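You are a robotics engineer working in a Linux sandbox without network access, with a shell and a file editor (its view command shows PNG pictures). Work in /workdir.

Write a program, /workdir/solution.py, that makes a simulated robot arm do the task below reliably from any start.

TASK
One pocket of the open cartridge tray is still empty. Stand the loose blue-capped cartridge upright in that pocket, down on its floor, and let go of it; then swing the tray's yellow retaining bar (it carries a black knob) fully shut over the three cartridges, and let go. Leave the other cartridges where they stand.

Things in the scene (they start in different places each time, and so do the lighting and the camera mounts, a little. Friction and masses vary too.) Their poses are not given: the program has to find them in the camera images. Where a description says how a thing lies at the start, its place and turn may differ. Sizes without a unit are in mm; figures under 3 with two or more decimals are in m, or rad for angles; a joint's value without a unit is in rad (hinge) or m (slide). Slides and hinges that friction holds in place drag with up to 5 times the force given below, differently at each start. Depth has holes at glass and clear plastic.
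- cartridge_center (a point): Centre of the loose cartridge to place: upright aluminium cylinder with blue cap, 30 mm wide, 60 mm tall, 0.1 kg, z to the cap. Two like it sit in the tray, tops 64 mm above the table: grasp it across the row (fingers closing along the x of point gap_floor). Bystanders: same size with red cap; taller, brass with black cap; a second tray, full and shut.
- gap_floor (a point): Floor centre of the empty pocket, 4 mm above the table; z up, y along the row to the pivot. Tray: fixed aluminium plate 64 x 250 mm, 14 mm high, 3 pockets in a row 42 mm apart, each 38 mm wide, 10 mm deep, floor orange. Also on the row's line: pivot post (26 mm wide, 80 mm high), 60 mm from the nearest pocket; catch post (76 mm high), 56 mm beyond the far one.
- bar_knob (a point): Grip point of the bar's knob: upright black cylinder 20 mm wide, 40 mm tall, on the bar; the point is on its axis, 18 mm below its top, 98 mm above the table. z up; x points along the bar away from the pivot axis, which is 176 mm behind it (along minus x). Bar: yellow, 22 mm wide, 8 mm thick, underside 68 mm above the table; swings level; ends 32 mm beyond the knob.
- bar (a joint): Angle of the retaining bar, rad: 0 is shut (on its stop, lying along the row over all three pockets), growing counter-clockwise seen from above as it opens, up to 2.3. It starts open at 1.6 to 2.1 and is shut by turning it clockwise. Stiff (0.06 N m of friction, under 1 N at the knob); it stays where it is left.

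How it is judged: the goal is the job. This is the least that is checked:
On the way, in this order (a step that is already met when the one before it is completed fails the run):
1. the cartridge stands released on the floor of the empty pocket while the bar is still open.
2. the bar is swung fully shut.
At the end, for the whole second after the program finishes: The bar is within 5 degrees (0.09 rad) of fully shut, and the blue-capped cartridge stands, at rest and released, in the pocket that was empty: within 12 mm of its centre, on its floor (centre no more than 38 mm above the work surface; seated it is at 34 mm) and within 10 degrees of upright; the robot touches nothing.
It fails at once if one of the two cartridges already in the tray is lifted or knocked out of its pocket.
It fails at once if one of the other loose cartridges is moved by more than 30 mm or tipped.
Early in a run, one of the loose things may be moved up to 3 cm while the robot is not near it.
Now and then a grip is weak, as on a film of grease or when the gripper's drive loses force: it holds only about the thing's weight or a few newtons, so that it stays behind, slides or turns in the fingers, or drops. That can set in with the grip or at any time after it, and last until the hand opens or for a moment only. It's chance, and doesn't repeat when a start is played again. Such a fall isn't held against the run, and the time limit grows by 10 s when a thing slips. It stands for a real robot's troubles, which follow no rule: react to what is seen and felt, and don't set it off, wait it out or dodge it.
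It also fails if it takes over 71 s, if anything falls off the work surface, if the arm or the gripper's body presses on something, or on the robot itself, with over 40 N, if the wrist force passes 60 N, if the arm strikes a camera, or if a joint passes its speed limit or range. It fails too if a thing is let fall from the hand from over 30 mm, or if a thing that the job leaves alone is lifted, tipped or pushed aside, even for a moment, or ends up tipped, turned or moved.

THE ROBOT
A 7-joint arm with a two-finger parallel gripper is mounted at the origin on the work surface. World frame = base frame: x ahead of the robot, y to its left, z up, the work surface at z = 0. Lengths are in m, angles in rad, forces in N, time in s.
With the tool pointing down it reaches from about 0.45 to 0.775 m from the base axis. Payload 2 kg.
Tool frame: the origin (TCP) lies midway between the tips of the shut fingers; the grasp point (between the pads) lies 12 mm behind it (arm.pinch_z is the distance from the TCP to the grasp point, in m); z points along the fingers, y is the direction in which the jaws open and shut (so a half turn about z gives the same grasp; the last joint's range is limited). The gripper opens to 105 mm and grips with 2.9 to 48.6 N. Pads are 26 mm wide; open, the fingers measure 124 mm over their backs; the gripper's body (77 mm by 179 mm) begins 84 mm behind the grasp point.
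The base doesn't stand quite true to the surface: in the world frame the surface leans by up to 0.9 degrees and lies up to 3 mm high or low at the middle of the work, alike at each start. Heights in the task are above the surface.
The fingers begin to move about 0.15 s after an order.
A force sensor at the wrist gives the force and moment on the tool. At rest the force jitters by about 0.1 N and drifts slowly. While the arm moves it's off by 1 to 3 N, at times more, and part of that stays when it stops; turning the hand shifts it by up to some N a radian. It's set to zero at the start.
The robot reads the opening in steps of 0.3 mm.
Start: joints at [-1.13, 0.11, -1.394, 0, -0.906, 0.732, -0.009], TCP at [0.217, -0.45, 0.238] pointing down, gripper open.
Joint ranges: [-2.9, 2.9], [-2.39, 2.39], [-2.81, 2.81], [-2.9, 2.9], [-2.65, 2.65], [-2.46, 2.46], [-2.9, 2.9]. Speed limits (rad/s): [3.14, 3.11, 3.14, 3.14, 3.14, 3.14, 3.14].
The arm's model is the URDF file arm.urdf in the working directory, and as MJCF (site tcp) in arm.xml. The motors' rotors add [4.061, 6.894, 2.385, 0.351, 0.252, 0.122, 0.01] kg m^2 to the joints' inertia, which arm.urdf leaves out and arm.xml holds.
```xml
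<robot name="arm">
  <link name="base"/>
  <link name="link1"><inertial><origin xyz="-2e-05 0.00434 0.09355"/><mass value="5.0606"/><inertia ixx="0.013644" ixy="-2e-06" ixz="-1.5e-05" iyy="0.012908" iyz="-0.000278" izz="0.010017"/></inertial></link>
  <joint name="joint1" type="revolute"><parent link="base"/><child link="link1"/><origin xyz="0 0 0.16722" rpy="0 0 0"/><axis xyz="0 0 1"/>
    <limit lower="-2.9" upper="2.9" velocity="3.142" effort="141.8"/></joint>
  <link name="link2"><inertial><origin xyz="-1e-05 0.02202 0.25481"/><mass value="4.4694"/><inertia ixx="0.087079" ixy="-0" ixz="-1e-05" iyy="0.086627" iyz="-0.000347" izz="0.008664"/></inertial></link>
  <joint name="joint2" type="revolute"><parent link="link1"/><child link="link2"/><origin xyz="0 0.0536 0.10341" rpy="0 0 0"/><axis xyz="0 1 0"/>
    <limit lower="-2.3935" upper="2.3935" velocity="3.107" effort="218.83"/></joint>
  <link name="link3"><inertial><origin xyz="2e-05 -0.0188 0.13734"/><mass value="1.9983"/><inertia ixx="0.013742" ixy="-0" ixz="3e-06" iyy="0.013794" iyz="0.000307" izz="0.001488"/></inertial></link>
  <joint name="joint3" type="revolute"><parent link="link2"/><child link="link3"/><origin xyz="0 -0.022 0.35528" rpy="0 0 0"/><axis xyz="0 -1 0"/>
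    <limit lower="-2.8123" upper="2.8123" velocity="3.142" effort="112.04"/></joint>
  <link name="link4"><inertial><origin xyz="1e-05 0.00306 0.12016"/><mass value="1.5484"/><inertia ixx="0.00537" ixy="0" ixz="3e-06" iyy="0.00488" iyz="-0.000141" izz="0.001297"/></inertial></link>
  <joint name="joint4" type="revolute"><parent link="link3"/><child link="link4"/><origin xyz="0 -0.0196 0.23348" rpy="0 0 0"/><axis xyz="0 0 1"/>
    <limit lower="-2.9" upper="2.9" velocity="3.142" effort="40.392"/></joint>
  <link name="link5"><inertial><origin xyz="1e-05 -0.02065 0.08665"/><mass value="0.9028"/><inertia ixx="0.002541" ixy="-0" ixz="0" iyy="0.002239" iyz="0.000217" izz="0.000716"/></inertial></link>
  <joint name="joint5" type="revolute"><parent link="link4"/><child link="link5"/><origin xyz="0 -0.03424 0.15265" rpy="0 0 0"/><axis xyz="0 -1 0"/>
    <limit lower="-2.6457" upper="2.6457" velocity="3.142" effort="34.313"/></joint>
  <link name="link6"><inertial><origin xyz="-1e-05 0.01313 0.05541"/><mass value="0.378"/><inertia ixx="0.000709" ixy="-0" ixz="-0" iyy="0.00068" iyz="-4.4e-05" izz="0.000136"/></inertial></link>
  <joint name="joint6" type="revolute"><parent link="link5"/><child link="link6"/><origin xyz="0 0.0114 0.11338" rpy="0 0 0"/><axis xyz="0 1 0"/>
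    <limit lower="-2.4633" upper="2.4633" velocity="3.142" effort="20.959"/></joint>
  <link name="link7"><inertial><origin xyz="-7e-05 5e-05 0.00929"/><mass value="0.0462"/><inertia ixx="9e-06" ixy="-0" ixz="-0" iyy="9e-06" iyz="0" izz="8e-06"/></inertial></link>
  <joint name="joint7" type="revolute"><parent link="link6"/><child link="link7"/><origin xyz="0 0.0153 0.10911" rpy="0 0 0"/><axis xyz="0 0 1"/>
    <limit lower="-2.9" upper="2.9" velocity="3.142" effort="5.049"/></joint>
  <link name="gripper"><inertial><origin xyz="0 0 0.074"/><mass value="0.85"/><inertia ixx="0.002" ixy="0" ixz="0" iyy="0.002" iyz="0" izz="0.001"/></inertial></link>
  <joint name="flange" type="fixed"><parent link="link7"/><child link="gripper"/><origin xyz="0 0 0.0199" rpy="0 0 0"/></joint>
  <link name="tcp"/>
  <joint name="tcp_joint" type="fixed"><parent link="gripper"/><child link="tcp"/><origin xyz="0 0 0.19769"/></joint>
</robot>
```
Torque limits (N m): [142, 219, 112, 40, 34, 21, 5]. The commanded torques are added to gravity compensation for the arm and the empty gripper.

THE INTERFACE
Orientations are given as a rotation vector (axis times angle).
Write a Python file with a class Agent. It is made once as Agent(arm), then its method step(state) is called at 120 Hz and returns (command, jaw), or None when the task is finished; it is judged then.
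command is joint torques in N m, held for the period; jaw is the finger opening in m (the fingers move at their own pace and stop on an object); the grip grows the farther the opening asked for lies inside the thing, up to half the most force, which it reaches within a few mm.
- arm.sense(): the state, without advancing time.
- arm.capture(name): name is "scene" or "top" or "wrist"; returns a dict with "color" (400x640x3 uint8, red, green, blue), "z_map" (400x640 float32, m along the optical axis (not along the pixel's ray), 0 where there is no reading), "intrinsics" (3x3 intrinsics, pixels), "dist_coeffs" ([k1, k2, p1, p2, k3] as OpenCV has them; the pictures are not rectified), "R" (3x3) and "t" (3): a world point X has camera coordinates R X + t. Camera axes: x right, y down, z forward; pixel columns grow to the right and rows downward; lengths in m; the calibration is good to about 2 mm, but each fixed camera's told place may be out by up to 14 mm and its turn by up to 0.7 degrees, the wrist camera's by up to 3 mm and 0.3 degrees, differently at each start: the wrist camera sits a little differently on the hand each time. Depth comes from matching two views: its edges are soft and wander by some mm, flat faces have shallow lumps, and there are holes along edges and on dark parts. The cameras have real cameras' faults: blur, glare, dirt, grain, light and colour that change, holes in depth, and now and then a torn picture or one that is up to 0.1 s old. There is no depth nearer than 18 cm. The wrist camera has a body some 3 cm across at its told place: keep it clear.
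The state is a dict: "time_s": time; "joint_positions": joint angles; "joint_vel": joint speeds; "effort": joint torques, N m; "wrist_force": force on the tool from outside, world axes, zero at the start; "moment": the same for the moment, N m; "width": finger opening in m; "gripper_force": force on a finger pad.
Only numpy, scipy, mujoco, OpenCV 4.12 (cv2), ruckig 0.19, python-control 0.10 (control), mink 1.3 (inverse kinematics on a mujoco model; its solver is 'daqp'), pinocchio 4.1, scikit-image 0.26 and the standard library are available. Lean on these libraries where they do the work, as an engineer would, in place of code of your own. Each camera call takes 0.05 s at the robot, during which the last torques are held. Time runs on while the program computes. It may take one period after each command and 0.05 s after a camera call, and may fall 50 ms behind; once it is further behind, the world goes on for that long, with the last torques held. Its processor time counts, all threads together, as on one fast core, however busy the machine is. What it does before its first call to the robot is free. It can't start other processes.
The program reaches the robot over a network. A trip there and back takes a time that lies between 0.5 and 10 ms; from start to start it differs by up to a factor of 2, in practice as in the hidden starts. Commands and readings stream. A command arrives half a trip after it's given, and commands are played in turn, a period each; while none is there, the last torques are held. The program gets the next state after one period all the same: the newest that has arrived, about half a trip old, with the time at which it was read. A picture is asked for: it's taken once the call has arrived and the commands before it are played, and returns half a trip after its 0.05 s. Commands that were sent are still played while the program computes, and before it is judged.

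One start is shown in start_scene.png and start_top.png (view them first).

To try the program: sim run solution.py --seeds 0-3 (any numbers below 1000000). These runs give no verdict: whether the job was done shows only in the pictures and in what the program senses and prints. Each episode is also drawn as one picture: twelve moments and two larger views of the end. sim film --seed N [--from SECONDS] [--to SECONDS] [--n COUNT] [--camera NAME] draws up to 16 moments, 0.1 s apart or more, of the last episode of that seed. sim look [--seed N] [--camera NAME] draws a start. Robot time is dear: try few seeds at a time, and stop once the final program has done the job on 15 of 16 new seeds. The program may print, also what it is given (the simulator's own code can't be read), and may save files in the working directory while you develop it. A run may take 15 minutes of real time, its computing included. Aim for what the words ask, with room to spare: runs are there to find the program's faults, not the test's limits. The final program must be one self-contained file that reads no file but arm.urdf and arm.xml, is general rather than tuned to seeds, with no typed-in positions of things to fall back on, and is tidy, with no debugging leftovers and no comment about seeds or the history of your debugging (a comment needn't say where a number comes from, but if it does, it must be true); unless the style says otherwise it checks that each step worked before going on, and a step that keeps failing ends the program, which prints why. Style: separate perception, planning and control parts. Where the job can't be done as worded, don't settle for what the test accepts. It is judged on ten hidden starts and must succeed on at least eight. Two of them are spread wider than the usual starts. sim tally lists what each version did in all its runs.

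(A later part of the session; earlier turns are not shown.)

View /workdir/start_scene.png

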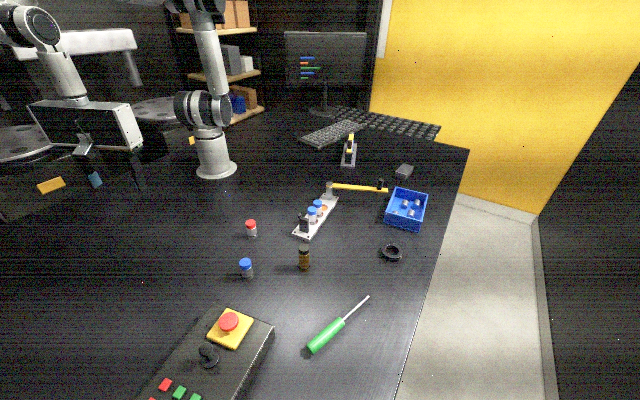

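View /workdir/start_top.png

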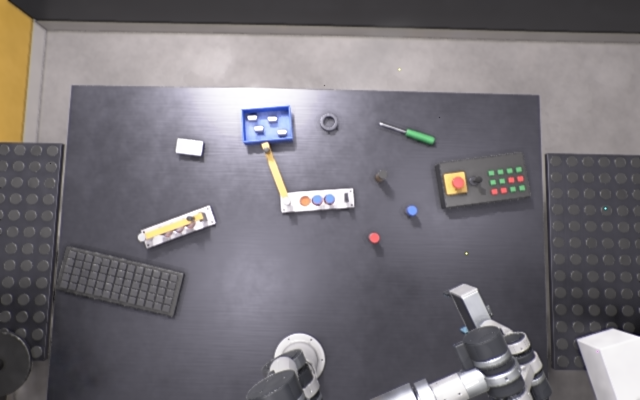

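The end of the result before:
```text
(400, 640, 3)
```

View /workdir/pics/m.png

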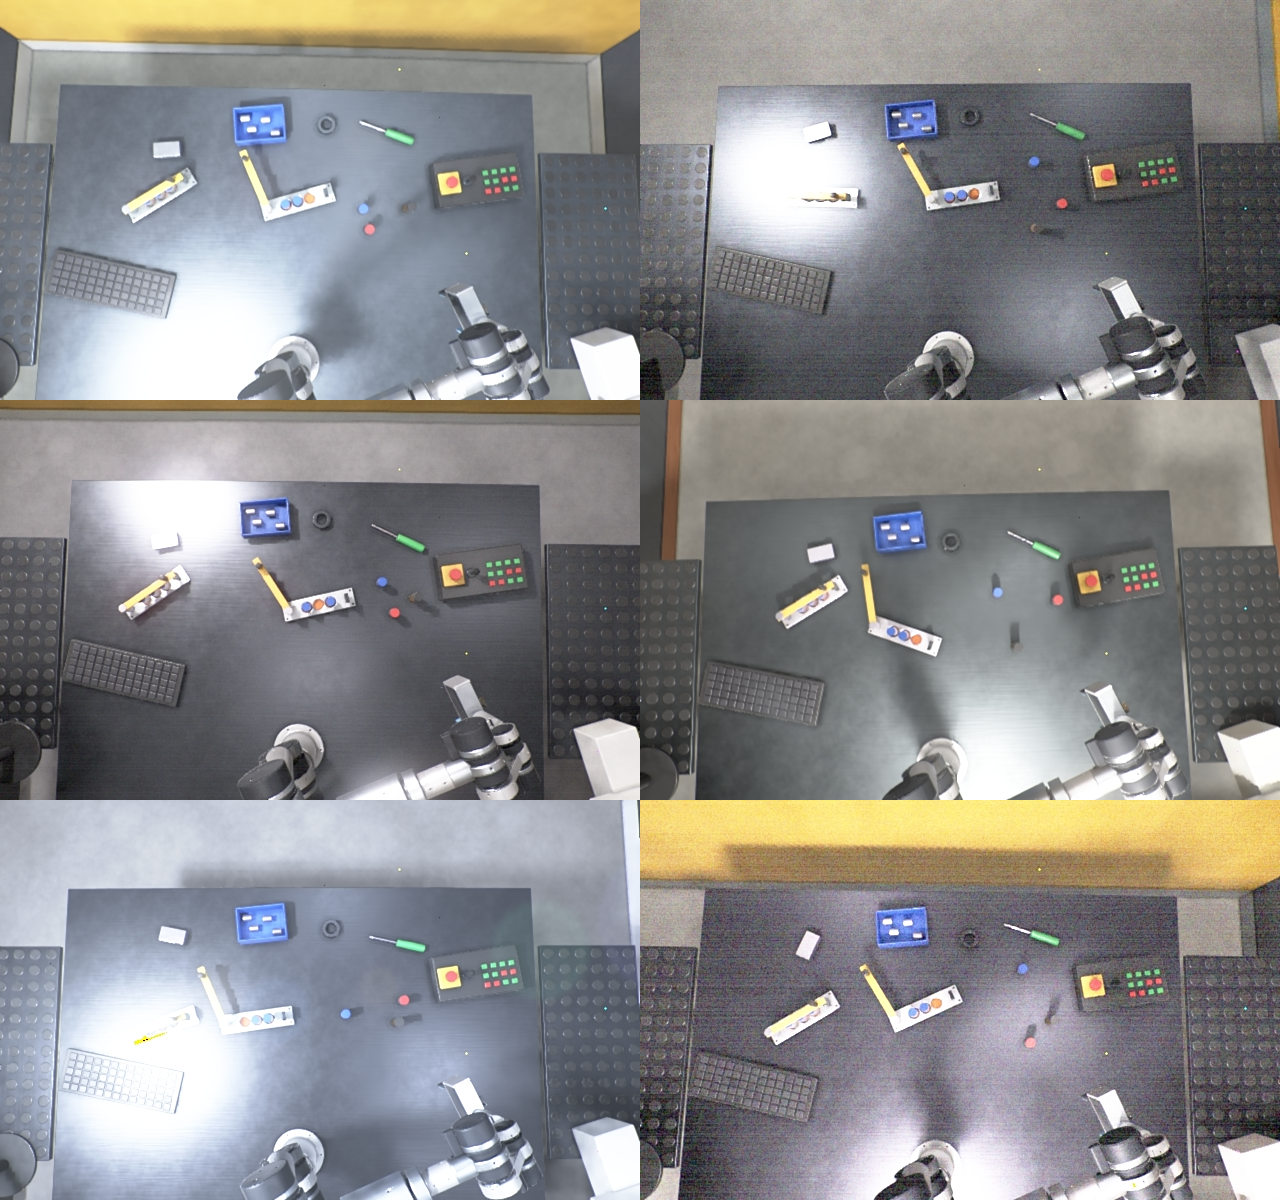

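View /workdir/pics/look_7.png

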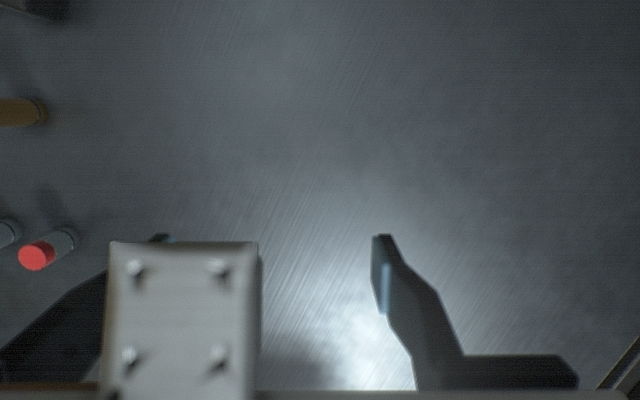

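```bash
cd /workdir; mkdir -p data; cat > probe.py <<'E'
import numpy as np, pickle, time, os
class Agent:
    def __init__(s, arm):
        s.arm=arm; s.n=0
        print([a for a in dir(arm) if not a.startswith('_')], arm.pinch_z)
    def step(s, st):
        s.n+=1
        if s.n<4: print(st); return np.zeros(7),0.105
        d={'st':st}
        for k in ('top','scene','wrist'):
            d[k]=s.arm.capture(k); print(k,s.arm.sense()['time_s'])
        d['top2']=s.arm.capture('top')
        n=len([f for f in os.listdir('data') if f.startswith('p')])
        pickle.dump(d,open(f'data/p{n}_{os.getpid()}.pkl','wb'))
        return None
E
time sim run probe.py --seeds 5-6; ls data pics
```

```text
seed 5: ran (1.53 s)
  peaks (forces smoothed over 0.04 s; joint_speed as a share of its limit): {'wrist_N': 0.02, 'joint_speed': 0.0}
  printed:
    ['MotionError', 'capture', 'pinch_z', 'sense'] 0.0115
    {'time_s': 0.0, 'joint_positions': array([-1.12988426e+00,  1.10641248e-01, -1.39454001e+00,  5.92986966e-05,
           -9.06097372e-01,  7.31687021e-01, -8.92664412e-03]), 'joint_vel': array([-0.0017825 , -0.00318977,  0.00108434, -0.0001728 ,  0.00154633,
           -0.00443794, -0.00208852]), 'effort': array([ -0.21980743, -20.90508801,  17.62314576,  -0.63138632,
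             1.47530834,  -0.02842986,   0.05691612]), 'wrist_force': array([0., 0., 0.]), 'moment': array([-0.0005244 ,  0.00140364,  0.00225005]), 'gripper_force': 0.0, 'width': 0.105298}
    {'time_s': 0.0083, 'joint_positions': array([-1.12989172e+00,  1.10668523e-01, -1.39454249e+00,  9.57596104e-05,
           -9.06109069e-01,  7.31710620e-01, -8.90403379e-03]), 'joint_vel': array([-0.00190425,  0.00169475, -0.00370232, -0.00318238, -0.00018883,
           -0.00202881, -0.00165632]), 'effort': array([-2.49374623e-01, -2.09684193e+01,  1.77433732e+01, -5.86513247e-01,
            1.46927365e+00, -5.70727858e-02, -2.00578700e-02]), 'wrist_force': array([-0.11882353, -0.03208902, -0.06144097]), 'moment': array([0.00117353, 0.00348087, 0.00352093]), 'gripper_force': 0.0, 'width': 0.105298}
    {'time_s': 0.0167, 'joint_positions': array([-1.12989631e+00,  1.10667852e-01, -1.39455042e+00,  7.58072500e-05,
           -9.06116488e-01,  7.31718222e-01, -8.89842566e-03]), 'joint_vel': array([-0.00190395, -0.00085291, -0.00239644, -0.00069532,  0.00093543,
            0.00013347, -0.00245103]), 'effort': array([-2.30441914e-01, -2.10191154e+01,  1.78144731e+01, -5.55209955e-01,
            1.50612380e+00,  1.61347825e-03,  5.05564321e-02]), 'wrist_force': array([ 0.04727255,  0.0005828 , -0.07260057]), 'moment': array([ 6.26310164e-05,  4.38556243e-03, -1.22110802e-03]), 'gripper_force': 0.0, 'width': 0.105298}
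    top 0.075
    scene 0.1333
    wrist 0.1833
seed 6: ran (1.53 s)
  peaks (forces smoothed over 0.04 s; joint_speed as a share of its limit): {'wrist_N': 0.02, 'joint_speed': 0.0}
  printed:
    ['MotionError', 'capture', 'pinch_z', 'sense'] 0.0115
    {'time_s': 0.0, 'joint_positions': array([-1.12990578e+00,  1.10638955e-01, -1.39454051e+00,  7.45998150e-05,
           -9.06122766e-01,  7.31721662e-01, -8.90248835e-03]), 'joint_vel': array([ 0.00021263, -0.00188429, -0.00115029,  0.00099399,  0.0006956 ,
           -0.00085287,  0.00033   ]), 'effort': array([-2.01396424e-01, -2.08231367e+01,  1.76224343e+01, -5.64576049e-01,
            1.45643067e+00,  4.07864626e-03,  8.98557304e-03]), 'wrist_force': array([0., 0., 0.]), 'moment': array([0.00272986, 0.00099343, 0.00126613]), 'gripper_force': 0.0, 'width': 0.105298}
    {'time_s': 0.0083, 'joint_positions': array([-1.12990142e+00,  1.10644453e-01, -1.39455235e+00,  7.59105413e-05,
           -9.06117562e-01,  7.31703677e-01, -8.89315163e-03]), 'joint_vel': array([-0.00176357,  0.0006592 ,  0.00087531, -0.00123874,  0.00128553,
            0.00116789,  0.00154303]), 'effort': array([-2.53402597e-01, -2.09987802e+01,  1.77886786e+01, -5.32241683e-01,
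            1.51462221e+00, -1.05343306e-02,  1.62254353e-02]), 'wrist_force': array([ 0.01076525, -0.02451515,  0.06321626]), 'moment': array([-0.0006537 ,  0.001104  ,  0.00146561]), 'gripper_force': 0.0, 'width': 0.105298}
    {'time_s': 0.0167, 'joint_positions': array([-1.12988861e+00,  1.10650417e-01, -1.39454681e+00,  9.37257066e-05,
           -9.06124176e-01,  7.31705639e-01, -8.89590903e-03]), 'joint_vel': array([ 0.00189934,  0.00112356,  0.00333467, -0.00130796, -0.00044089,
           -0.00128344,  0.00042774]), 'effort': array([-2.29352053e-01, -2.09846993e+01,  1.77741478e+01, -5.74350547e-01,
            1.53081365e+00,  1.01196719e-02,  6.34378250e-02]), 'wrist_force': array([-0.08383342, -0.0359555 , -0.01193796]), 'moment': array([-0.00328772,  0.00552814,  0.00385612]), 'gripper_force': 0.0, 'width': 0.105298}
    top 0.075
    scene 0.1333
    wrist 0.1833
seed 5 drawn, picture: /workdir/pics/film_2_5.png
seed 6 drawn, picture: /workdir/pics/film_2_6.png
2 run
data:
p0_1376.pkl
p1_1374.pkl

pics:
film_2_5.png
film_2_6.png
look_1.png
look_2.png
look_3.png
look_4.png
look_5.png
look_6.png
look_7.png
m.png

real	0m4.121s
user	0m0.026s
sys	0m0.004s
```

```bash
cd /workdir; cat > a1.py <<'E'
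import pickle,glob,numpy as np,mujoco,cv2
np.set_printoptions(precision=4,suppress=True)
m=mujoco.MjModel.from_xml_path('arm.xml');d=mujoco.MjData(m)
rows=[]
for f in sorted(glob.glob('data/p*')):
    D=pickle.load(open(f,'rb'));d.qpos[:]=D['st']['joint_positions'];mujoco.mj_forward(m,d)
    p=d.site_xpos[0];R=d.site_xmat[0].reshape(3,3);print(p,R,d.qfrc_bias)
    for k in('top','scene','wrist'):
        c=D[k];o=-c['R'].T@c['t'];print(k,c.keys(),c['intrinsics'],c['dist_coeffs'],o,c['R'])
        if k=='wrist':print('in tool',R.T@(o-p),R.T@c['R'].T)
        u,v=np.meshgrid(np.arange(640.),np.arange(400.))
        n=cv2.undistortPoints(np.dstack([u,v]).reshape(-1,1,2),c['intrinsics'],np.array(c['dist_coeffs'])).reshape(400,640,2)
        P=(np.dstack([n,np.ones((400,640))])*c['z_map'][...,None])@c['R']+o
        h=cv2.applyColorMap(np.clip((P[...,2]+.02)/.16*255,0,255).astype('u1'),cv2.COLORMAP_TURBO);h[c['z_map']==0]=0
        rows.append(np.hstack([c['color'][...,::-1],h]))
cv2.imwrite('pics/m.png',np.vstack(rows[:3]));cv2.imwrite('pics/m2.png',np.vstack(rows[3:]))
E
python3 a1.py
```

View /workdir/pics/m.png

View /workdir/pics/film_2_5.png

```text
[ 0.2173 -0.45    0.2379] [[-0.4348  0.9005 -0.0005]
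 [ 0.9005  0.4348  0.0013]
 [ 0.0014  0.0001 -1.    ]] [  0.     -21.1658  17.73    -0.5404   1.4547   0.0026  -0.    ]
top dict_keys(['color', 'z_map', 'intrinsics', 'dist_coeffs', 'R', 't']) [[391.81   0.   319.48]
 [  0.   391.29 198.18]
 [  0.     0.     1.  ]] [-0.0513  0.063  -0.0003  0.0013 -0.0217] [ 0.4066 -0.0724  1.3426] [[ 0.0215 -0.9997  0.0061]
 [-0.9935 -0.0221 -0.1121]
 [ 0.1122 -0.0037 -0.9937]]
scene dict_keys(['color', 'z_map', 'intrinsics', 'dist_coeffs', 'R', 't']) [[274.5926   0.     319.5   ]
 [  0.     274.5926 199.5   ]
 [  0.       0.       1.    ]] [-0.0091  0.0116  0.      0.      0.    ] [ 0.9256 -0.6775  0.6388] [[ 0.8233  0.567   0.0265]
 [ 0.3597 -0.485  -0.7971]
 [-0.4392  0.6658 -0.6032]]
wrist dict_keys(['color', 'z_map', 'intrinsics', 'dist_coeffs', 'R', 't']) [[361.425    0.     322.4417]
 [  0.     361.0167 199.5833]
 [  0.       0.       1.    ]] [-0.0546  0.0603  0.0001  0.0009 -0.0196] [ 0.2292 -0.5328  0.4154] [[-0.9005 -0.4348 -0.0005]
 [-0.4188  0.8671  0.2697]
 [-0.1168  0.2431 -0.9629]]
in tool [-0.0795 -0.0252 -0.1776] [[ 0.      0.9633  0.2683]
 [-1.     -0.0001  0.0004]
 [ 0.0004 -0.2683  0.9633]]
[ 0.2173 -0.45    0.2379] [[-0.4348  0.9005 -0.0006]
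 [ 0.9005  0.4348  0.0013]
 [ 0.0014  0.0001 -1.    ]] [  0.     -21.166   17.7299  -0.5405   1.4545   0.0027  -0.    ]
top dict_keys(['color', 'z_map', 'intrinsics', 'dist_coeffs', 'R', 't']) [[391.81   0.   319.48]
 [  0.   391.29 198.18]
 [  0.     0.     1.  ]] [-0.0513  0.063  -0.0003  0.0013 -0.0217] [ 0.4182 -0.0796  1.3701] [[-0.0123 -0.9999 -0.005 ]
 [-0.9963  0.0127 -0.0856]
 [ 0.0856  0.0039 -0.9963]]
scene dict_keys(['color', 'z_map', 'intrinsics', 'dist_coeffs', 'R', 't']) [[274.5926   0.     319.5   ]
 [  0.     274.5926 199.5   ]
 [  0.       0.       1.    ]] [-0.0091  0.0116  0.      0.      0.    ] [ 0.9377 -0.6858  0.6282] [[ 0.8433  0.5375  0.0035]
 [ 0.3184 -0.4943 -0.8089]
 [-0.433   0.6833 -0.5879]]
wrist dict_keys(['color', 'z_map', 'intrinsics', 'dist_coeffs', 'R', 't']) [[361.425    0.     322.4417]
 [  0.     361.0167 199.5833]
 [  0.       0.       1.    ]] [-0.0546  0.0603  0.0001  0.0009 -0.0196] [ 0.2292 -0.5328  0.4154] [[-0.9005 -0.4348 -0.0005]
 [-0.4188  0.8671  0.2697]
 [-0.1168  0.2431 -0.9629]]
in tool [-0.0795 -0.0252 -0.1777] [[ 0.      0.9633  0.2683]
 [-1.     -0.0001  0.0004]
 [ 0.0005 -0.2683  0.9633]]
```

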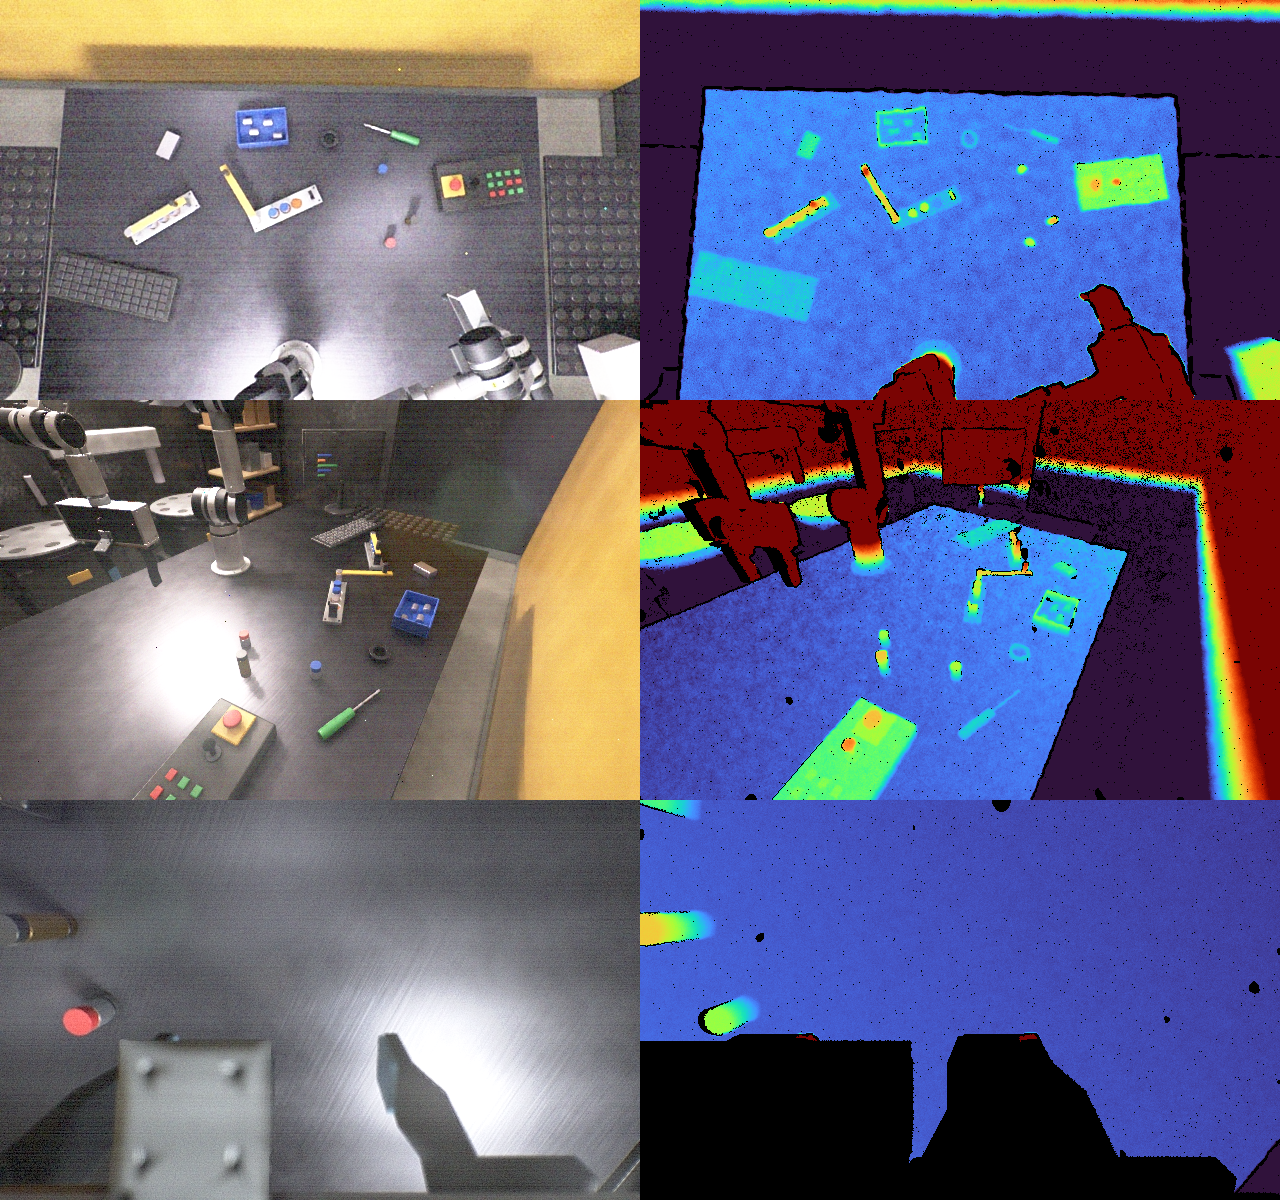

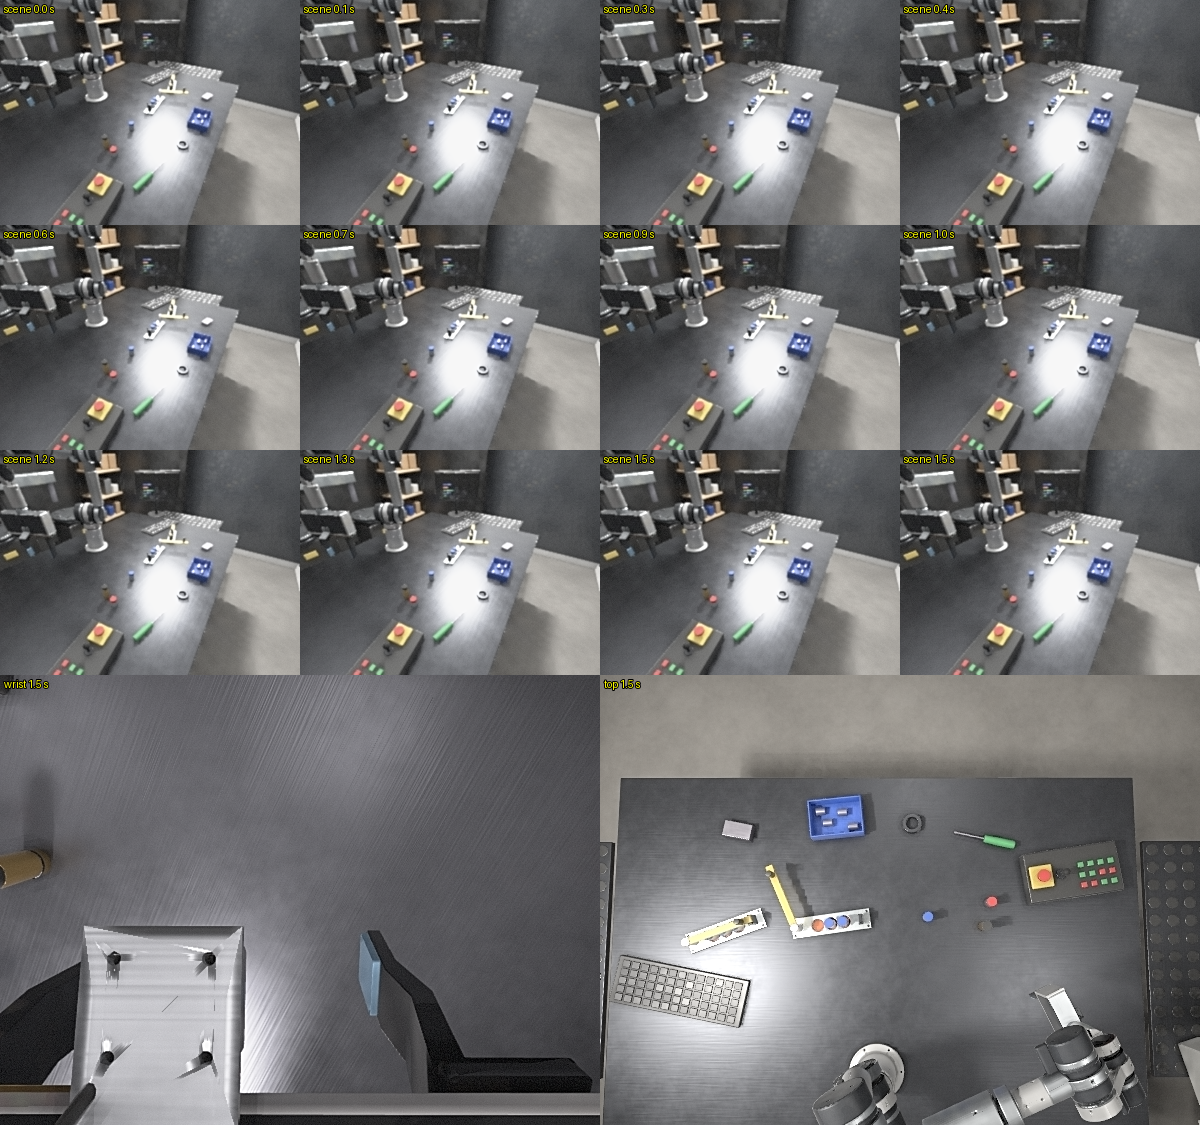

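```bash
cd /workdir; cat > a2.py <<'E'
import pickle,glob,numpy as np,mujoco,cv2
np.set_printoptions(precision=4,suppress=True)
m=mujoco.MjModel.from_xml_path('arm.xml');d=mujoco.MjData(m)
out=[]
for f in sorted(glob.glob('data/p*')):
    D=pickle.load(open(f,'rb'));d.qpos[:]=D['st']['joint_positions'];mujoco.mj_forward(m,d)
    p=d.site_xpos[0];R=d.site_xmat[0].reshape(3,3)
    c=D['scene'];im=cv2.resize((255*(c['color'][60:220,20:200,::-1]/255)**.6).astype('u1'),None,fx=4,fy=4,interpolation=cv2.INTER_CUBIC)
    for X in [(0,0,0),(-.0795,-.025,-.1776),(-.0385,.09,-.096),(-.0385,-.09,-.096),(0,.052,0),(0,-.052,0)]:
        x=c['intrinsics']@(c['R']@(p+R@X)+c['t']);x=x[:2]/x[2];cv2.circle(im,(int((x[0]-19.5)*4),int((x[1]-59.5)*4)),3,(0,0,255),-1)
    t=cv2.resize(D['top']['color'][140:270,180:440,::-1],(720,360),interpolation=cv2.INTER_NEAREST)
    out.append(np.vstack([im,t]))
    for k in('top','scene','wrist'):
        c=D[k];o=-c['R'].T@c['t']
        u,v=np.meshgrid(np.arange(640.),np.arange(400.))
        n=cv2.undistortPoints(np.dstack([u,v]).reshape(-1,1,2),c['intrinsics'],np.array(c['dist_coeffs'])).reshape(400,640,2)
        P=((np.dstack([n,np.ones((400,640))])*c['z_map'][...,None])@c['R']+o)[c['z_map']>0]
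        P=P[abs(P[:,2])<.04];A=np.c_[P[:,0]-.55,P[:,1],np.ones(len(P))];w=np.ones(len(P),bool)
        for th in(.02,.01,.006,.006):
            co=np.linalg.lstsq(A[w],P[w,2],rcond=None)[0];r=P[:,2]-A@co;w=abs(r)<th
        print(k,co,r[w].std())
cv2.imwrite('pics/m.png',np.hstack(out))
E
python3 a2.py; python3 -c "
import mink,inspect;print(inspect.signature(mink.solve_ik),inspect.signature(mink.FrameTask.__init__),inspect.signature(mink.PostureTask.__init__),inspect.signature(mink.ConfigurationLimit.__init__))"
```

View /workdir/pics/m.png

```text
top [0.0073 0.0031 0.005 ] 0.002737489019726056
scene [0.0092 0.0124 0.0045] 0.0020524984059587057
wrist [0.0063 0.0121 0.0022] 0.0009005249486642176
top [ 0.0041  0.0103 -0.0094] 0.0027913916433723444
scene [0.0009 0.0046 0.0003] 0.0020241331472836623
wrist [ 0.0053  0.0098 -0.0031] 0.0009046128965589972
(configuration: mink.configuration.Configuration, tasks: Sequence[mink.tasks.task.BaseTask], dt: float, solver: str, damping: float = 1e-12, safety_break: bool = False, limits: Optional[Sequence[mink.limits.limit.Limit]] = None, constraints: Optional[Sequence[mink.tasks.task.Task]] = None, **kwargs) -> numpy.ndarray (self, frame_name: 'str | int', frame_type: 'str', position_cost: 'npt.ArrayLike', orientation_cost: 'npt.ArrayLike', gain: 'float' = 1.0, lm_damping: 'float' = 0.0) (self, model: 'mujoco.MjModel', cost: 'npt.ArrayLike', gain: 'float' = 1.0, lm_damping: 'float' = 0.0) (self, model: mujoco._structs.MjModel, gain: float = 0.95, min_distance_from_limits: float = 0.0)
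```

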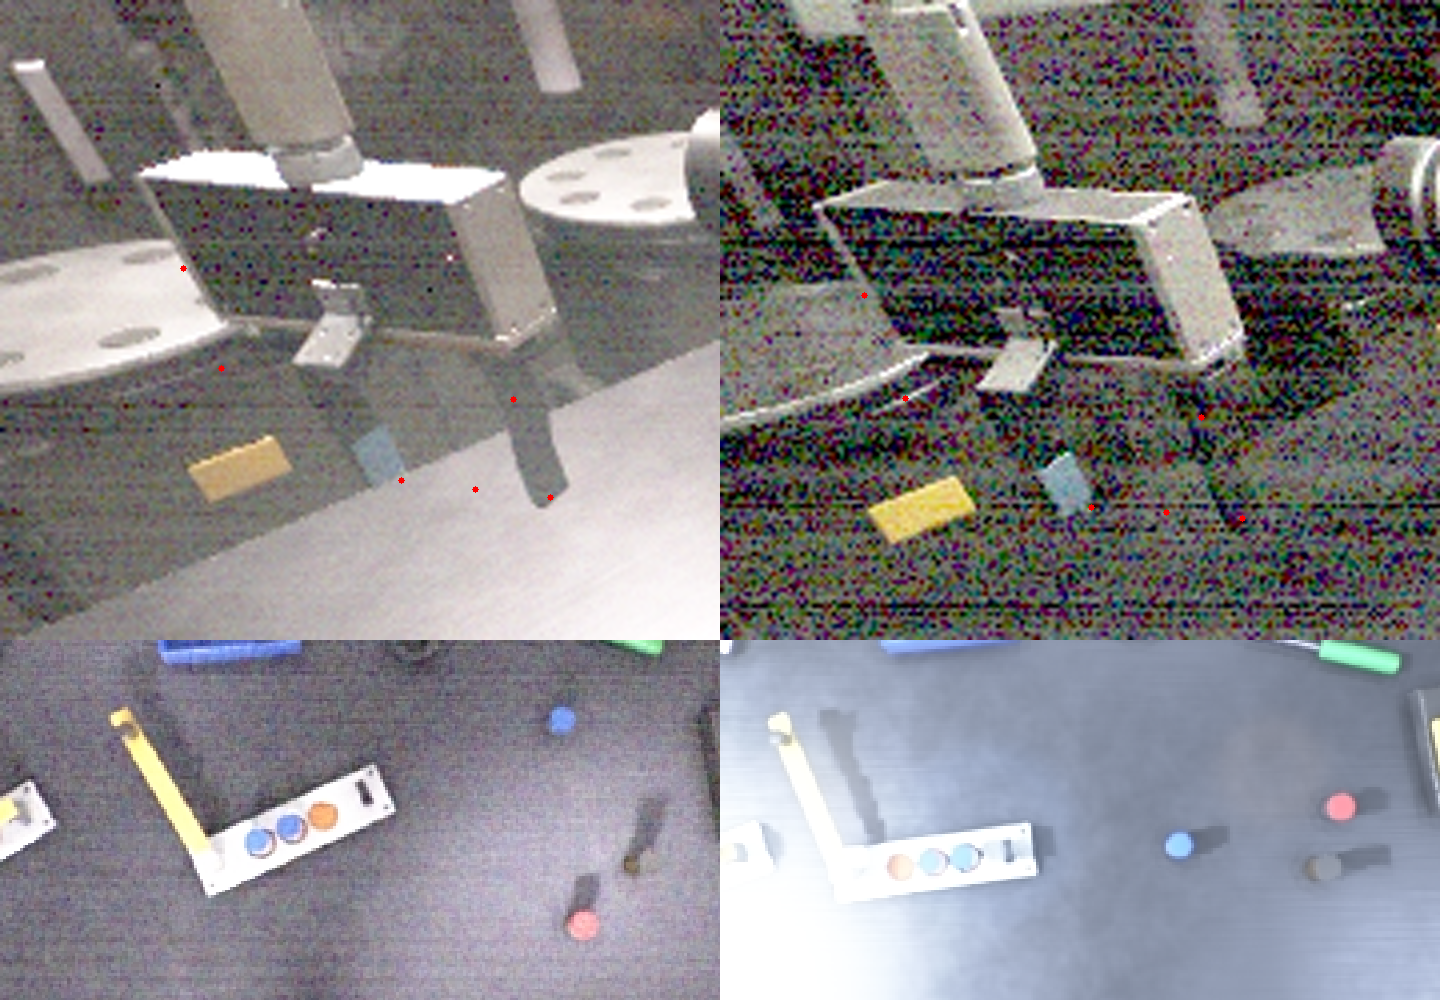

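```bash
cd /workdir; mkdir -p src; cat > src/0_head.py <<'E'
"""Stand the loose blue-capped cartridge in the tray's empty pocket, then shut the bar.

Perception turns RGB-D pictures into poses, planning turns poses into joint trajectories,
control turns those into torques, and Job runs the steps and checks each of them.
Lengths are in m and angles in rad. Poses are in the table frame: the world frame, tilted
and shifted so that the work surface is z = 0.
"""
from dataclasses import dataclass, replace
from functools import lru_cache

import cv2
import mink
import mujoco
import numpy as np
import ruckig
from scipy import ndimage
from scipy.interpolate import CubicSpline
from scipy.optimize import least_squares
from scipy.spatial.transform import Rotation

PERIOD = 1 / 120
UP = np.array([0.0, 0.0, 1.0])

CARTRIDGE_RADIUS, CARTRIDGE_LENGTH, CARTRIDGE_WEIGHT = 0.015, 0.060, 1.0
PLATE_LENGTH, PLATE_WIDTH, PLATE_TOP = 0.250, 0.064, 0.014
POCKET_RADIUS, POCKET_FLOOR = 0.019, 0.004
POCKETS = (0.060, 0.102, 0.144)  # distances from the pivot along the row
CATCH_POST = 0.200
BAR_TOP, KNOB_ARM, KNOB_RADIUS, KNOB_GRIP, KNOB_TOP = 0.076, 0.176, 0.010, 0.098, 0.116
JAW_MAX = 0.105


class Failure(Exception):
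    """A step cannot be done; the message says why."""


def unit(angle):
    return np.stack([np.cos(angle), np.sin(angle)], axis=-1)


def bearing(vector):
    return float(np.arctan2(vector[1], vector[0]))


def wrap(angle):
    return (angle + np.pi) % (2 * np.pi) - np.pi


E
cat > src/1_perc.py <<'E'
# ---------------------------------------------------------------- perception

class Table:
    """The table frame of the plane z = a x + b y + c of the world frame."""

    def __init__(self, plane=(0.0, 0.0, 0.0)):
        a, b, c = plane
        self.axes = Rotation.from_rotvec([b, -a, 0.0]).as_matrix()
        self.origin = c * UP

    def to_world(self, points):
        return points @ self.axes.T + self.origin

    def from_world(self, points):
        return (points - self.origin) @ self.axes


@dataclass
class Tray:
    pivot: np.ndarray
    direction: float  # bearing of the row, from the pivot to the catch post
    gap: int  # index of the empty pocket
    bar: float  # angle by which the bar is open

    def pocket(self, index):
        return self.pivot + POCKETS[index] * unit(self.direction)

    def knob(self, bar):
        return self.pivot + KNOB_ARM * unit(self.direction + bar)

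    def local(self, xy):
        """Coordinates along and across the row, from the pivot."""
        return (xy - self.pivot) @ unit(self.direction + np.array([0, np.pi / 2])).T


@lru_cache(maxsize=None)
def pixel_rays(shape, intrinsics, distortion):
    pixels = np.indices(shape, dtype=np.float32)[::-1].reshape(2, -1).T.copy()
    xy = cv2.undistortPoints(pixels[:, None], np.reshape(intrinsics, (3, 3)), np.array(distortion))
    return np.dstack([xy.reshape(*shape, 2), np.ones(shape, np.float32)])


def fit_surface(points):
    """Plane (a, b, c) of the work surface among world points, ignoring what stands on it."""
    points = points[np.abs(points[:, 2]) < 0.04]
    if len(points) < 200:
        raise Failure("the work surface is not in the picture")
    design = np.column_stack([points[:, :2], np.ones(len(points))])
    error = points[:, 2] - np.median(points[:, 2])
    for _ in range(6):
        inliers = np.abs(error) < 3 * np.median(np.abs(error)) + 1e-4
        plane = np.linalg.lstsq(design[inliers], points[inliers, 2], rcond=None)[0]
        error = points[:, 2] - design @ plane
    return plane


class View:
    """Pictures from one camera at rest, merged and levelled on the surface they show.

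    The median over the pictures removes grain and torn frames. `shift` corrects the
    camera's told place, in world axes.
    """

    def __init__(self, pictures, shift=0.0):
        last = pictures[-1]
        self.color = median_of_three([p["color"] for p in pictures]).astype(np.float32)
        depth = median_of_three([p["z_map"] for p in pictures])
        self.valid = depth > 0
        rays = pixel_rays(depth.shape, tuple(np.ravel(last["intrinsics"])),
                          tuple(last["dist_coeffs"]))
        rotation = np.asarray(last["R"])
        eye = shift - rotation.T @ last["t"]
        sample = np.s_[::5, ::5]
        sparse = (rays[sample] * depth[sample][..., None])[self.valid[sample]]
        self.plane = fit_surface(sparse @ rotation + eye)
        table = Table(self.plane)
        self.eye = table.from_world(eye)
        self.rays = cv2.transform(rays, (rotation @ table.axes).T)
        self.points = self.eye.astype(np.float32) + self.rays * depth[..., None]
        self.height = np.where(self.valid, self.points[..., 2], np.nan)

    def on_level(self, pixels, z):
        """Where the rays of the chosen pixels meet the level z."""
        rays = self.rays[pixels]
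        return self.eye[:2] + rays[..., :2] * ((z - self.eye[2]) / rays[..., 2:])

    def blueness(self):
        """Blue against red, from -1 (red, orange, yellow) through 0 (grey) to 1 (blue)."""
        red, _, blue = cv2.split(cv2.GaussianBlur(self.color, (3, 3), 0))
        return (blue - red) / (blue + red + 30)


def median_of_three(images):
    a, b, c = images
    return np.maximum(np.minimum(a, b), np.minimum(np.maximum(a, b), c))


class HeightMap:
    """Heights above the surface on a square grid over the arm's reach."""
    CELL, CORNER, SHAPE = 0.004, np.array([0.1, -0.8]), (225, 400)

    def __init__(self, views):
        points = np.concatenate([v.points[np.abs(v.height - 0.06) < 0.09] for v in views])
        grid = np.full(self.SHAPE, -np.inf, np.float32)
        np.maximum.at(grid, self.cells(points[:, :2]), points[:, 2])
        distance, nearest = ndimage.distance_transform_edt(np.isinf(grid), return_indices=True)
        self.grid = np.where(distance < 1.5, grid[tuple(nearest)], 0)

    def cells(self, xy):
        index = ((xy - self.CORNER) / self.CELL).astype(int)
        return tuple(np.clip(index[..., k], 0, self.SHAPE[k] - 1) for k in (0, 1))

    def at(self, xy):
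        return self.grid[self.cells(xy)]

    def places(self, mask):
        return self.CORNER + (np.argwhere(mask) + 0.5) * self.CELL


def find_tray(heights):
    """Search pivots and bearings for the height profile of an open tray with one gap."""
    grid = heights.grid
    slender = ndimage.uniform_filter(grid, 17) < 0.05
    pivots = heights.places((np.abs(ndimage.uniform_filter(grid, 3) - BAR_TOP) < 0.018) & slender)
    if not len(pivots):
        return None
    angles = np.radians(np.arange(0, 360, 2))

    def misfit(alongs, acrosses, expected):
        offsets = [a * unit(angles) + c * unit(angles + np.pi / 2) for a in alongs for c in acrosses]
        errors = [np.abs(heights.at(pivots[:, None] + o) - expected) for o in offsets]
        return np.minimum(np.array(errors) / max(0.6 * expected, 0.012), 1).mean(axis=0)

    stations = (0.04, 0.081, 0.123, 0.165, 0.215)
    plate = misfit(stations, (-0.025, 0.025), PLATE_TOP) + misfit(stations, (-0.045, 0.045), 0)
    spots = [((p - 0.004, p + 0.004), (-0.004, 0.004)) for p in POCKETS]
    full = np.array([misfit(*spot, POCKET_FLOOR + CARTRIDGE_LENGTH) for spot in spots])
    empty = np.array([misfit(*spot, POCKET_FLOOR) for spot in spots])
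    row = plate + (full.sum(axis=0) - full + empty) / 2
    bar = misfit((0.03, 0.08, 0.13), (-0.004, 0.004), BAR_TOP) + misfit([KNOB_ARM], [0], KNOB_TOP) / 2
    openings = np.flatnonzero((angles > 1.0) & (angles < 2.45))
    opened = np.array([np.roll(bar, -k, axis=1) for k in openings])
    total = row + opened.min(axis=0)
    gap, pivot, angle = np.unravel_index(total.argmin(), total.shape)
    print('DBG tray misfit', total.min(), len(pivots))
    if total.min() > 1.4:
        return None
    return Tray(pivots[pivot], wrap(angles[angle]), int(gap),
                angles[openings[opened[:, pivot, angle].argmin()]])


def blobs(mask, least):
    """Pixel indices of each connected part of the mask with at least so many pixels."""
    count, labels, stats, _ = cv2.connectedComponentsWithStats(mask.astype(np.uint8))
    for label in range(1, count):
        left, top, width, height, area = stats[label]
        if area >= least:
            rows, columns = np.nonzero(labels[top:top + height, left:left + width] == label)
            yield rows + top, columns + left


E
cat > src/2_plan.py <<'E'
# ------------------------------------------------------------------ planning

@dataclass(frozen=True)
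class Pose:
    """Place of the grasp point and turn of the hand, in the table frame.

    `heading` is the bearing of the hand's camera side; it is not wrapped, so it also says
    which way round the last joint is wound. `pitch` tips the fingers from straight down
    towards the heading. The jaws always close level, across the heading.
    """
    x: float
    y: float
    z: float
    heading: float
    pitch: float = 0.0

    @property
    def vector(self):
        return np.array([self.x, self.y, self.z, self.heading, self.pitch])

    @property
    def point(self):
        return self.vector[:3]

    @property
    def xy(self):
        return self.vector[:2]

    @property
    def axes(self):
        return Rotation.from_euler("ZY", [self.heading, np.pi - self.pitch]).as_matrix()

    def moved(self, offset):
        return Pose(*(self.point + offset), self.heading, self.pitch)


def line(start, goal):
    """Poses along a straight move."""
    change = goal.vector - start.vector
    count = 4 + int(np.linalg.norm(change[:3]) / 0.04 + np.abs(change[3:]).sum() / 0.4)
    return [Pose(*v) for v in np.linspace(start.vector, goal.vector, count)]


def wind(heading, xy, near, period=2 * np.pi):
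    """The equivalent heading nearest to `near` that the last joint can reach at xy."""
    options = heading + period * np.arange(-4, 5)
    excess = np.maximum(np.abs(options - bearing(xy)) - 2.6, 0)
    return options[np.argmin(np.abs(options - near) + 100 * excess)]


class Trajectory:
    """A joint-space spline through poses, run through with limited jerk."""
    JOINT_SPEED = np.array([1.2, 1.2, 1.2, 1.4, 1.4, 1.4, 2.2])
    JOINT_ACCELERATION = np.array([3.0, 3.0, 3.0, 4.0, 4.0, 4.0, 7.0])

    def __init__(self, poses, joints, speed):
        knots = np.linspace(0, 1, len(poses))
        self.path = CubicSpline(knots, [p.vector for p in poses])
        self.joints = CubicSpline(knots, joints)
        length = np.linalg.norm(self.path(knots, 1)[:, :3], axis=1).max() + 1e-4
        travel = np.abs(self.joints(knots, 1)).max(axis=0) + 1e-4
        acceleration = min(1.2 / length, (self.JOINT_ACCELERATION / travel).min())
        limits = ruckig.InputParameter(1)
        limits.current_position, limits.target_position = [0.0], [1.0]
        limits.max_velocity = [min(speed / length, (self.JOINT_SPEED / travel).min())]
        limits.max_acceleration, limits.max_jerk = [acceleration], [6 * acceleration]
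        self.progress = ruckig.Trajectory(1)
        ruckig.Ruckig(1).calculate(limits, self.progress)
        self.duration = self.progress.duration

    def at(self, time):
        """Pose, and joint angles, speeds and accelerations."""
        (s,), (rate,), (gain,) = self.progress.at_time(min(time, self.duration))
        slope = self.joints(s, 1)
        return (Pose(*self.path(s)), self.joints(s), slope * rate,
                slope * gain + self.joints(s, 2) * rate ** 2)


class Kinematics:
    """Converts between poses of the grasp point and joint angles."""
    POSTURE = np.array([0.0, 0.3, -1.3, 0.0, -0.85, 0.7, 0.0])
    POSTURE_PULL = np.array([0.0, 1.0, 1.0, 1.0, 1.0, 1.0, 0.0])

    def __init__(self, model, pinch):
        self.pinch = pinch
        self.table = Table()
        self.configuration = mink.Configuration(model)
        self.hand = mink.FrameTask("tcp", "site", position_cost=1000.0, orientation_cost=300.0)
        self.posture = mink.PostureTask(model, cost=1.0)
        self.limits = [mink.ConfigurationLimit(model, min_distance_from_limits=0.06)]

    def frame(self, joints):
        """Grasp point and tool axes in the table frame."""
        self.configuration.update(joints)
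        tcp = self.configuration.get_transform_frame_to_world("tcp", "site")
        axes = tcp.rotation().as_matrix()
        point = tcp.translation() - self.pinch * axes[:, 2]
        return self.table.from_world(point), self.table.axes.T @ axes

    def upright_pose(self, joints):
        """Pose of a hand that points down."""
        point, axes = self.frame(joints)
        wound = joints[0] - joints[6]
        return Pose(*point, wound + wrap(bearing(-axes[:, 0]) - wound))

    def follow(self, poses, start):
        """Joint angles for each pose, from `start` at the first; None if out of reach."""
        joints = [start]
        self.configuration.update(start)
        for previous, pose in zip(poses, poses[1:]):
            axes = self.table.axes @ pose.axes
            tcp = self.table.to_world(pose.point) + self.pinch * axes[:, 2]
            self.hand.set_target(
                mink.SE3.from_rotation_and_translation(mink.SO3.from_matrix(axes), tcp))
            stride = np.linalg.norm((pose.vector - previous.vector) * [3, 3, 3, 0.1, 1])
            pull = min(stride, 0.3) * self.POSTURE_PULL
            self.posture.set_target(joints[-1] + pull * (self.POSTURE - joints[-1]))
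            for _ in range(10):
                step = mink.solve_ik(self.configuration, [self.hand, self.posture], 1.0, "daqp",
                                     limits=self.limits)
                self.configuration.integrate_inplace(step, 1.0)
                if np.abs(step).max() < 1e-3:
                    break
            if np.abs(self.hand.compute_error(self.configuration)).max() > 1e-3:
                return None
            joints.append(self.configuration.q)
        return np.array(joints)


E
cat > src/3_ctrl.py <<'E'
# ------------------------------------------------------------------- control

class Servo:
    """Computed-torque PID control of the joints."""
    STIFFNESS, DAMPING, INTEGRAL = 450.0, 32.0, 2000.0
    FRICTION = np.zeros(7)
    VISCOSITY = np.zeros(7)
    TRIM_LIMIT = np.array([8.0, 10.0, 8.0, 3.0, 3.0, 2.0, 0.8])
    TORQUE_LIMIT = 0.7 * np.array([142, 219, 112, 40, 34, 21, 5])

    def __init__(self, model):
        self.model, self.data = model, mujoco.MjData(model)
        self.inertia = np.zeros((7, 7))
        self.trim = np.zeros(7)

    def torque(self, state, angles, speeds, accelerations, integrate):
        self.data.qpos[:], self.data.qvel[:] = angles, speeds
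        mujoco.mj_forward(self.model, self.data)
        for row, axis in zip(self.inertia, np.eye(7)):
            mujoco.mj_mulM(self.model, self.data, row, axis)
        error = angles - state["joint_positions"]
        if integrate:
            self.trim += self.INTEGRAL * PERIOD * self.inertia @ error
            self.trim = np.clip(self.trim, -self.TRIM_LIMIT, self.TRIM_LIMIT)
        demand = accelerations + self.STIFFNESS * error + self.DAMPING * (speeds - state["joint_vel"])
        drag = self.FRICTION * np.tanh(speeds / 0.01) + self.VISCOSITY * speeds
        torque = self.inertia @ demand + self.data.qfrc_bias + drag + self.trim
        return np.clip(torque, -self.TORQUE_LIMIT, self.TORQUE_LIMIT)


class Robot:
    """Motions of the arm and hand, as generators that yield one command per period."""

    def __init__(self, arm):
        model = mujoco.MjModel.from_xml_path("arm.xml")
        model.opt.gravity[:] = 0  # the robot compensates gravity itself
        self.kinematics = Kinematics(model, arm.pinch_z)
        self.servo = Servo(model)
        self.state = self.pose = self.joints = None
        self.jaw = JAW_MAX
        self.force = np.zeros(3)

    def update(self, state):
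        if self.state is None:
            self.joints = np.array(state["joint_positions"])
            self.pose = self.kinematics.upright_pose(self.joints)
        self.state = state
        self.force = 0.7 * self.force + 0.3 * np.asarray(state["wrist_force"])

    def frame(self):
        """Measured grasp point and tool axes."""
        return self.kinematics.frame(self.state["joint_positions"])

    def command(self, speeds=np.zeros(7), accelerations=np.zeros(7), integrate=True):
        return self.servo.torque(self.state, self.joints, speeds, accelerations, integrate), self.jaw

    def hold(self, duration, integrate=True):
        for _ in range(round(duration / PERIOD)):
            yield self.command(integrate=integrate)

    def follow(self, poses, speed, stop=None, integrate=True):
        """Run through the poses; returns True if `stop` ended the motion early."""
        joints = self.kinematics.follow(poses, self.joints)
        if joints is None:
            raise Failure(f"the arm cannot reach {np.round(poses[-1].point, 3)}")
        trajectory = Trajectory(poses, joints, speed)
        for time in np.arange(0, trajectory.duration + PERIOD, PERIOD):
            self.pose, self.joints, speeds, accelerations = trajectory.at(time)
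            yield self.command(speeds, accelerations, integrate)
            if stop is not None and stop():
                return True
        return False

    def move(self, goal, speed=0.5, stop=None, integrate=True):
        return (yield from self.follow(line(self.pose, goal), speed, stop, integrate))


E
cat > src/explore.py <<'E'
class Agent:
    def __init__(self, arm):
        cv2.setNumThreads(1)
        self.arm=arm; self.robot=Robot(arm); self.steps=self.run()
    def step(self, state):
        self.robot.update(state)
        return next(self.steps, None)
    def look(self,name):
        yield from self.robot.hold(0.5)
        return View([self.arm.capture(name) for _ in range(3)])
    def over(self,xy,h,z=0.16):
        p=Pose(*xy,z,h); o=p.axes@np.array([-.0795,-.0252,0])
        yield from self.robot.move(p.moved(-o))
        return (yield from self.look('wrist'))
    def run(self):
        r=self.robot
        v=yield from self.look('top')
        yield from self.look('scene')
        t=find_tray(HeightMap([v]));print(t,r.state['time_s'])
        c=[v.on_level(b,.06).mean(0) for b in blobs((v.blueness()>.2)&(v.height>.045)&(v.height<.08),20)]
        c=[x for x in c if np.linalg.norm(x-t.pocket(1))>.08 and np.linalg.norm(x)<.78][0];print(c)
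        h=wind(t.direction,t.pivot,r.pose.heading,np.pi)
        yield from self.over(t.pocket(t.gap),h+np.pi)
        yield from self.over(t.knob(t.bar),t.direction+t.bar,.18)
        yield from self.over(t.pocket(t.gap),h)
        v=yield from self.over(c,h)
        cs=[v.on_level(b,.06).mean(0) for b in blobs((v.blueness()>.25)&(v.height>.045)&(v.height<.08),200)]
        c=min(cs,key=lambda x:np.linalg.norm(x-c));print(c)
        r.kinematics.table=Table(v.plane);r.pose=r.kinematics.upright_pose(r.joints)
        r.jaw=.055
        yield from r.move(Pose(*c,.12,h))
        yield from r.move(Pose(*c,.046,h),.1)
        yield from self.look('wrist')
        r.jaw=.015
        yield from r.hold(.5)
        yield from self.look('wrist')
        yield from r.move(Pose(*c,.12,h),.1)
        yield from self.look('wrist')
        f=r.force.copy()
        yield from r.move(Pose(*c,.056,h),.1)
        yield from r.move(Pose(*c,.040,h),.02,lambda:r.force[2]-f[2]>7);print(r.pose,r.frame()[0])
        r.jaw=.055
        yield from r.hold(.6,False)
        yield from r.move(Pose(*c,.12,h),.1)
E
cat > src/rec.py <<'E'

import pickle as _pk, os as _os
class _Arm:
    def __init__(s,arm,owner): s.a=arm; s.pinch_z=arm.pinch_z; s.o=owner
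    def capture(s,n):
        c=s.a.capture(n); s.o.pics.append((n,s.o.st,c)); return c
    def sense(s): return s.a.sense()
_Base=Agent
class Agent(_Base):
    def __init__(s,arm):
        s.pics=[];s.log=[];super().__init__(_Arm(arm,s))
    def dump(s):
        n=f'data/r_{_os.getpid()}_{len(s.log)}.pkl';print('saved',n)
        _pk.dump((s.pics,s.log),open(n,'wb'))
    def step(s,st):
        s.st=st
        try: o=super().step(st)
        except Exception:
            import traceback;print(traceback.format_exc());o=None
        if o is None: s.dump()
        else: s.log.append((st,s.robot.joints,o,s.robot.servo.trim.copy(),s.robot.pose.vector))
        return o
E
cat src/[0-3]*.py > lib.py; cat lib.py src/explore.py src/rec.py > dev.py
python3 - <<'E'
from lib import *
import pickle,glob,time
for f in glob.glob('data/p*'):
    D=pickle.load(open(f,'rb'))
    for k in('top','scene'):
        t=time.process_time();v=View([D[k]]*3);t1=time.process_time();print(find_tray(HeightMap([v])),t1-t,time.process_time()-t1)
m=mujoco.MjModel.from_xml_path('arm.xml');K=Kinematics(m,.0115);q=D['st']['joint_positions'];p=K.upright_pose(q);print(p,p.axes)
t=time.time();print(K.follow(line(p,Pose(.5,0,.16,1.5)),q).round(2),time.time()-t)
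E
```

```text
DBG tray misfit 0.6785374 761
Tray(pivot=array([0.454, 0.25 ]), direction=np.float64(-1.5009831567151233), gap=0, bar=np.float64(1.9198621771937625)) 0.034519853000000156 0.14353397499999998
DBG tray misfit 1.5237887 732
None 0.02663145999999994 0.09864608799999997
DBG tray misfit 0.61843723 1021
Tray(pivot=array([0.474, 0.13 ]), direction=np.float64(-1.1170107212763707), gap=2, bar=np.float64(1.6755160819145565)) 0.006028343000000103 0.15631385899999994
DBG tray misfit 1.103031 851
Tray(pivot=array([0.482, 0.13 ]), direction=np.float64(-1.1170107212763707), gap=2, bar=np.float64(1.7453292519943295)) 0.00576938199999999 0.11679260400000002
Pose(x=np.float64(0.2173322481772982), y=np.float64(-0.45001475204010033), z=np.float64(0.24939173108659055), heading=np.float64(-1.1209934537045174), pitch=0.0) [[-4.34788023e-01  9.00532828e-01  5.32461761e-17]
 [ 9.00532828e-01  4.34788023e-01 -1.10283465e-16]
 [-1.22464680e-16  0.00000000e+00 -1.00000000e+00]]
[[-1.13  0.11 -1.39  0.   -0.91  0.73 -0.01]
 [-1.09  0.08 -1.43 -0.   -0.92  0.71 -0.08]
 [-1.05  0.05 -1.47 -0.   -0.92  0.69 -0.15]
 [-1.    0.03 -1.5  -0.   -0.93  0.68 -0.23]
 [-0.96  0.   -1.53 -0.   -0.94  0.66 -0.29]
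 [-0.91 -0.02 -1.56 -0.   -0.94  0.65 -0.36]
 [-0.86 -0.03 -1.59 -0.   -0.95  0.64 -0.42]
 [-0.81 -0.05 -1.61 -0.   -0.95  0.63 -0.49]
 [-0.76 -0.06 -1.63 -0.   -0.95  0.62 -0.55]
 [-0.71 -0.07 -1.64 -0.   -0.96  0.61 -0.61]
 [-0.65 -0.07 -1.66 -0.   -0.96  0.6  -0.67]
 [-0.6  -0.07 -1.67 -0.   -0.95  0.59 -0.73]
 [-0.54 -0.07 -1.67 -0.   -0.95  0.59 -0.79]
 [-0.49 -0.07 -1.68 -0.   -0.95  0.58 -0.85]
 [-0.44 -0.06 -1.68 -0.   -0.94  0.58 -0.91]
 [-0.38 -0.04 -1.68 -0.   -0.94  0.57 -0.97]
 [-0.33 -0.03 -1.67 -0.   -0.93  0.57 -1.03]
 [-0.28 -0.01 -1.66 -0.   -0.92  0.57 -1.1 ]
 [-0.23  0.01 -1.65 -0.   -0.91  0.57 -1.16]
 [-0.18  0.04 -1.64 -0.   -0.9   0.57 -1.23]
 [-0.14  0.06 -1.62 -0.   -0.89  0.57 -1.29]
 [-0.09  0.09 -1.6  -0.   -0.88  0.57 -1.36]
 [-0.05  0.12 -1.57 -0.   -0.87  0.57 -1.44]
 [-0.01  0.16 -1.55 -0.   -0.86  0.58 -1.51]] 0.007309913635253906
```

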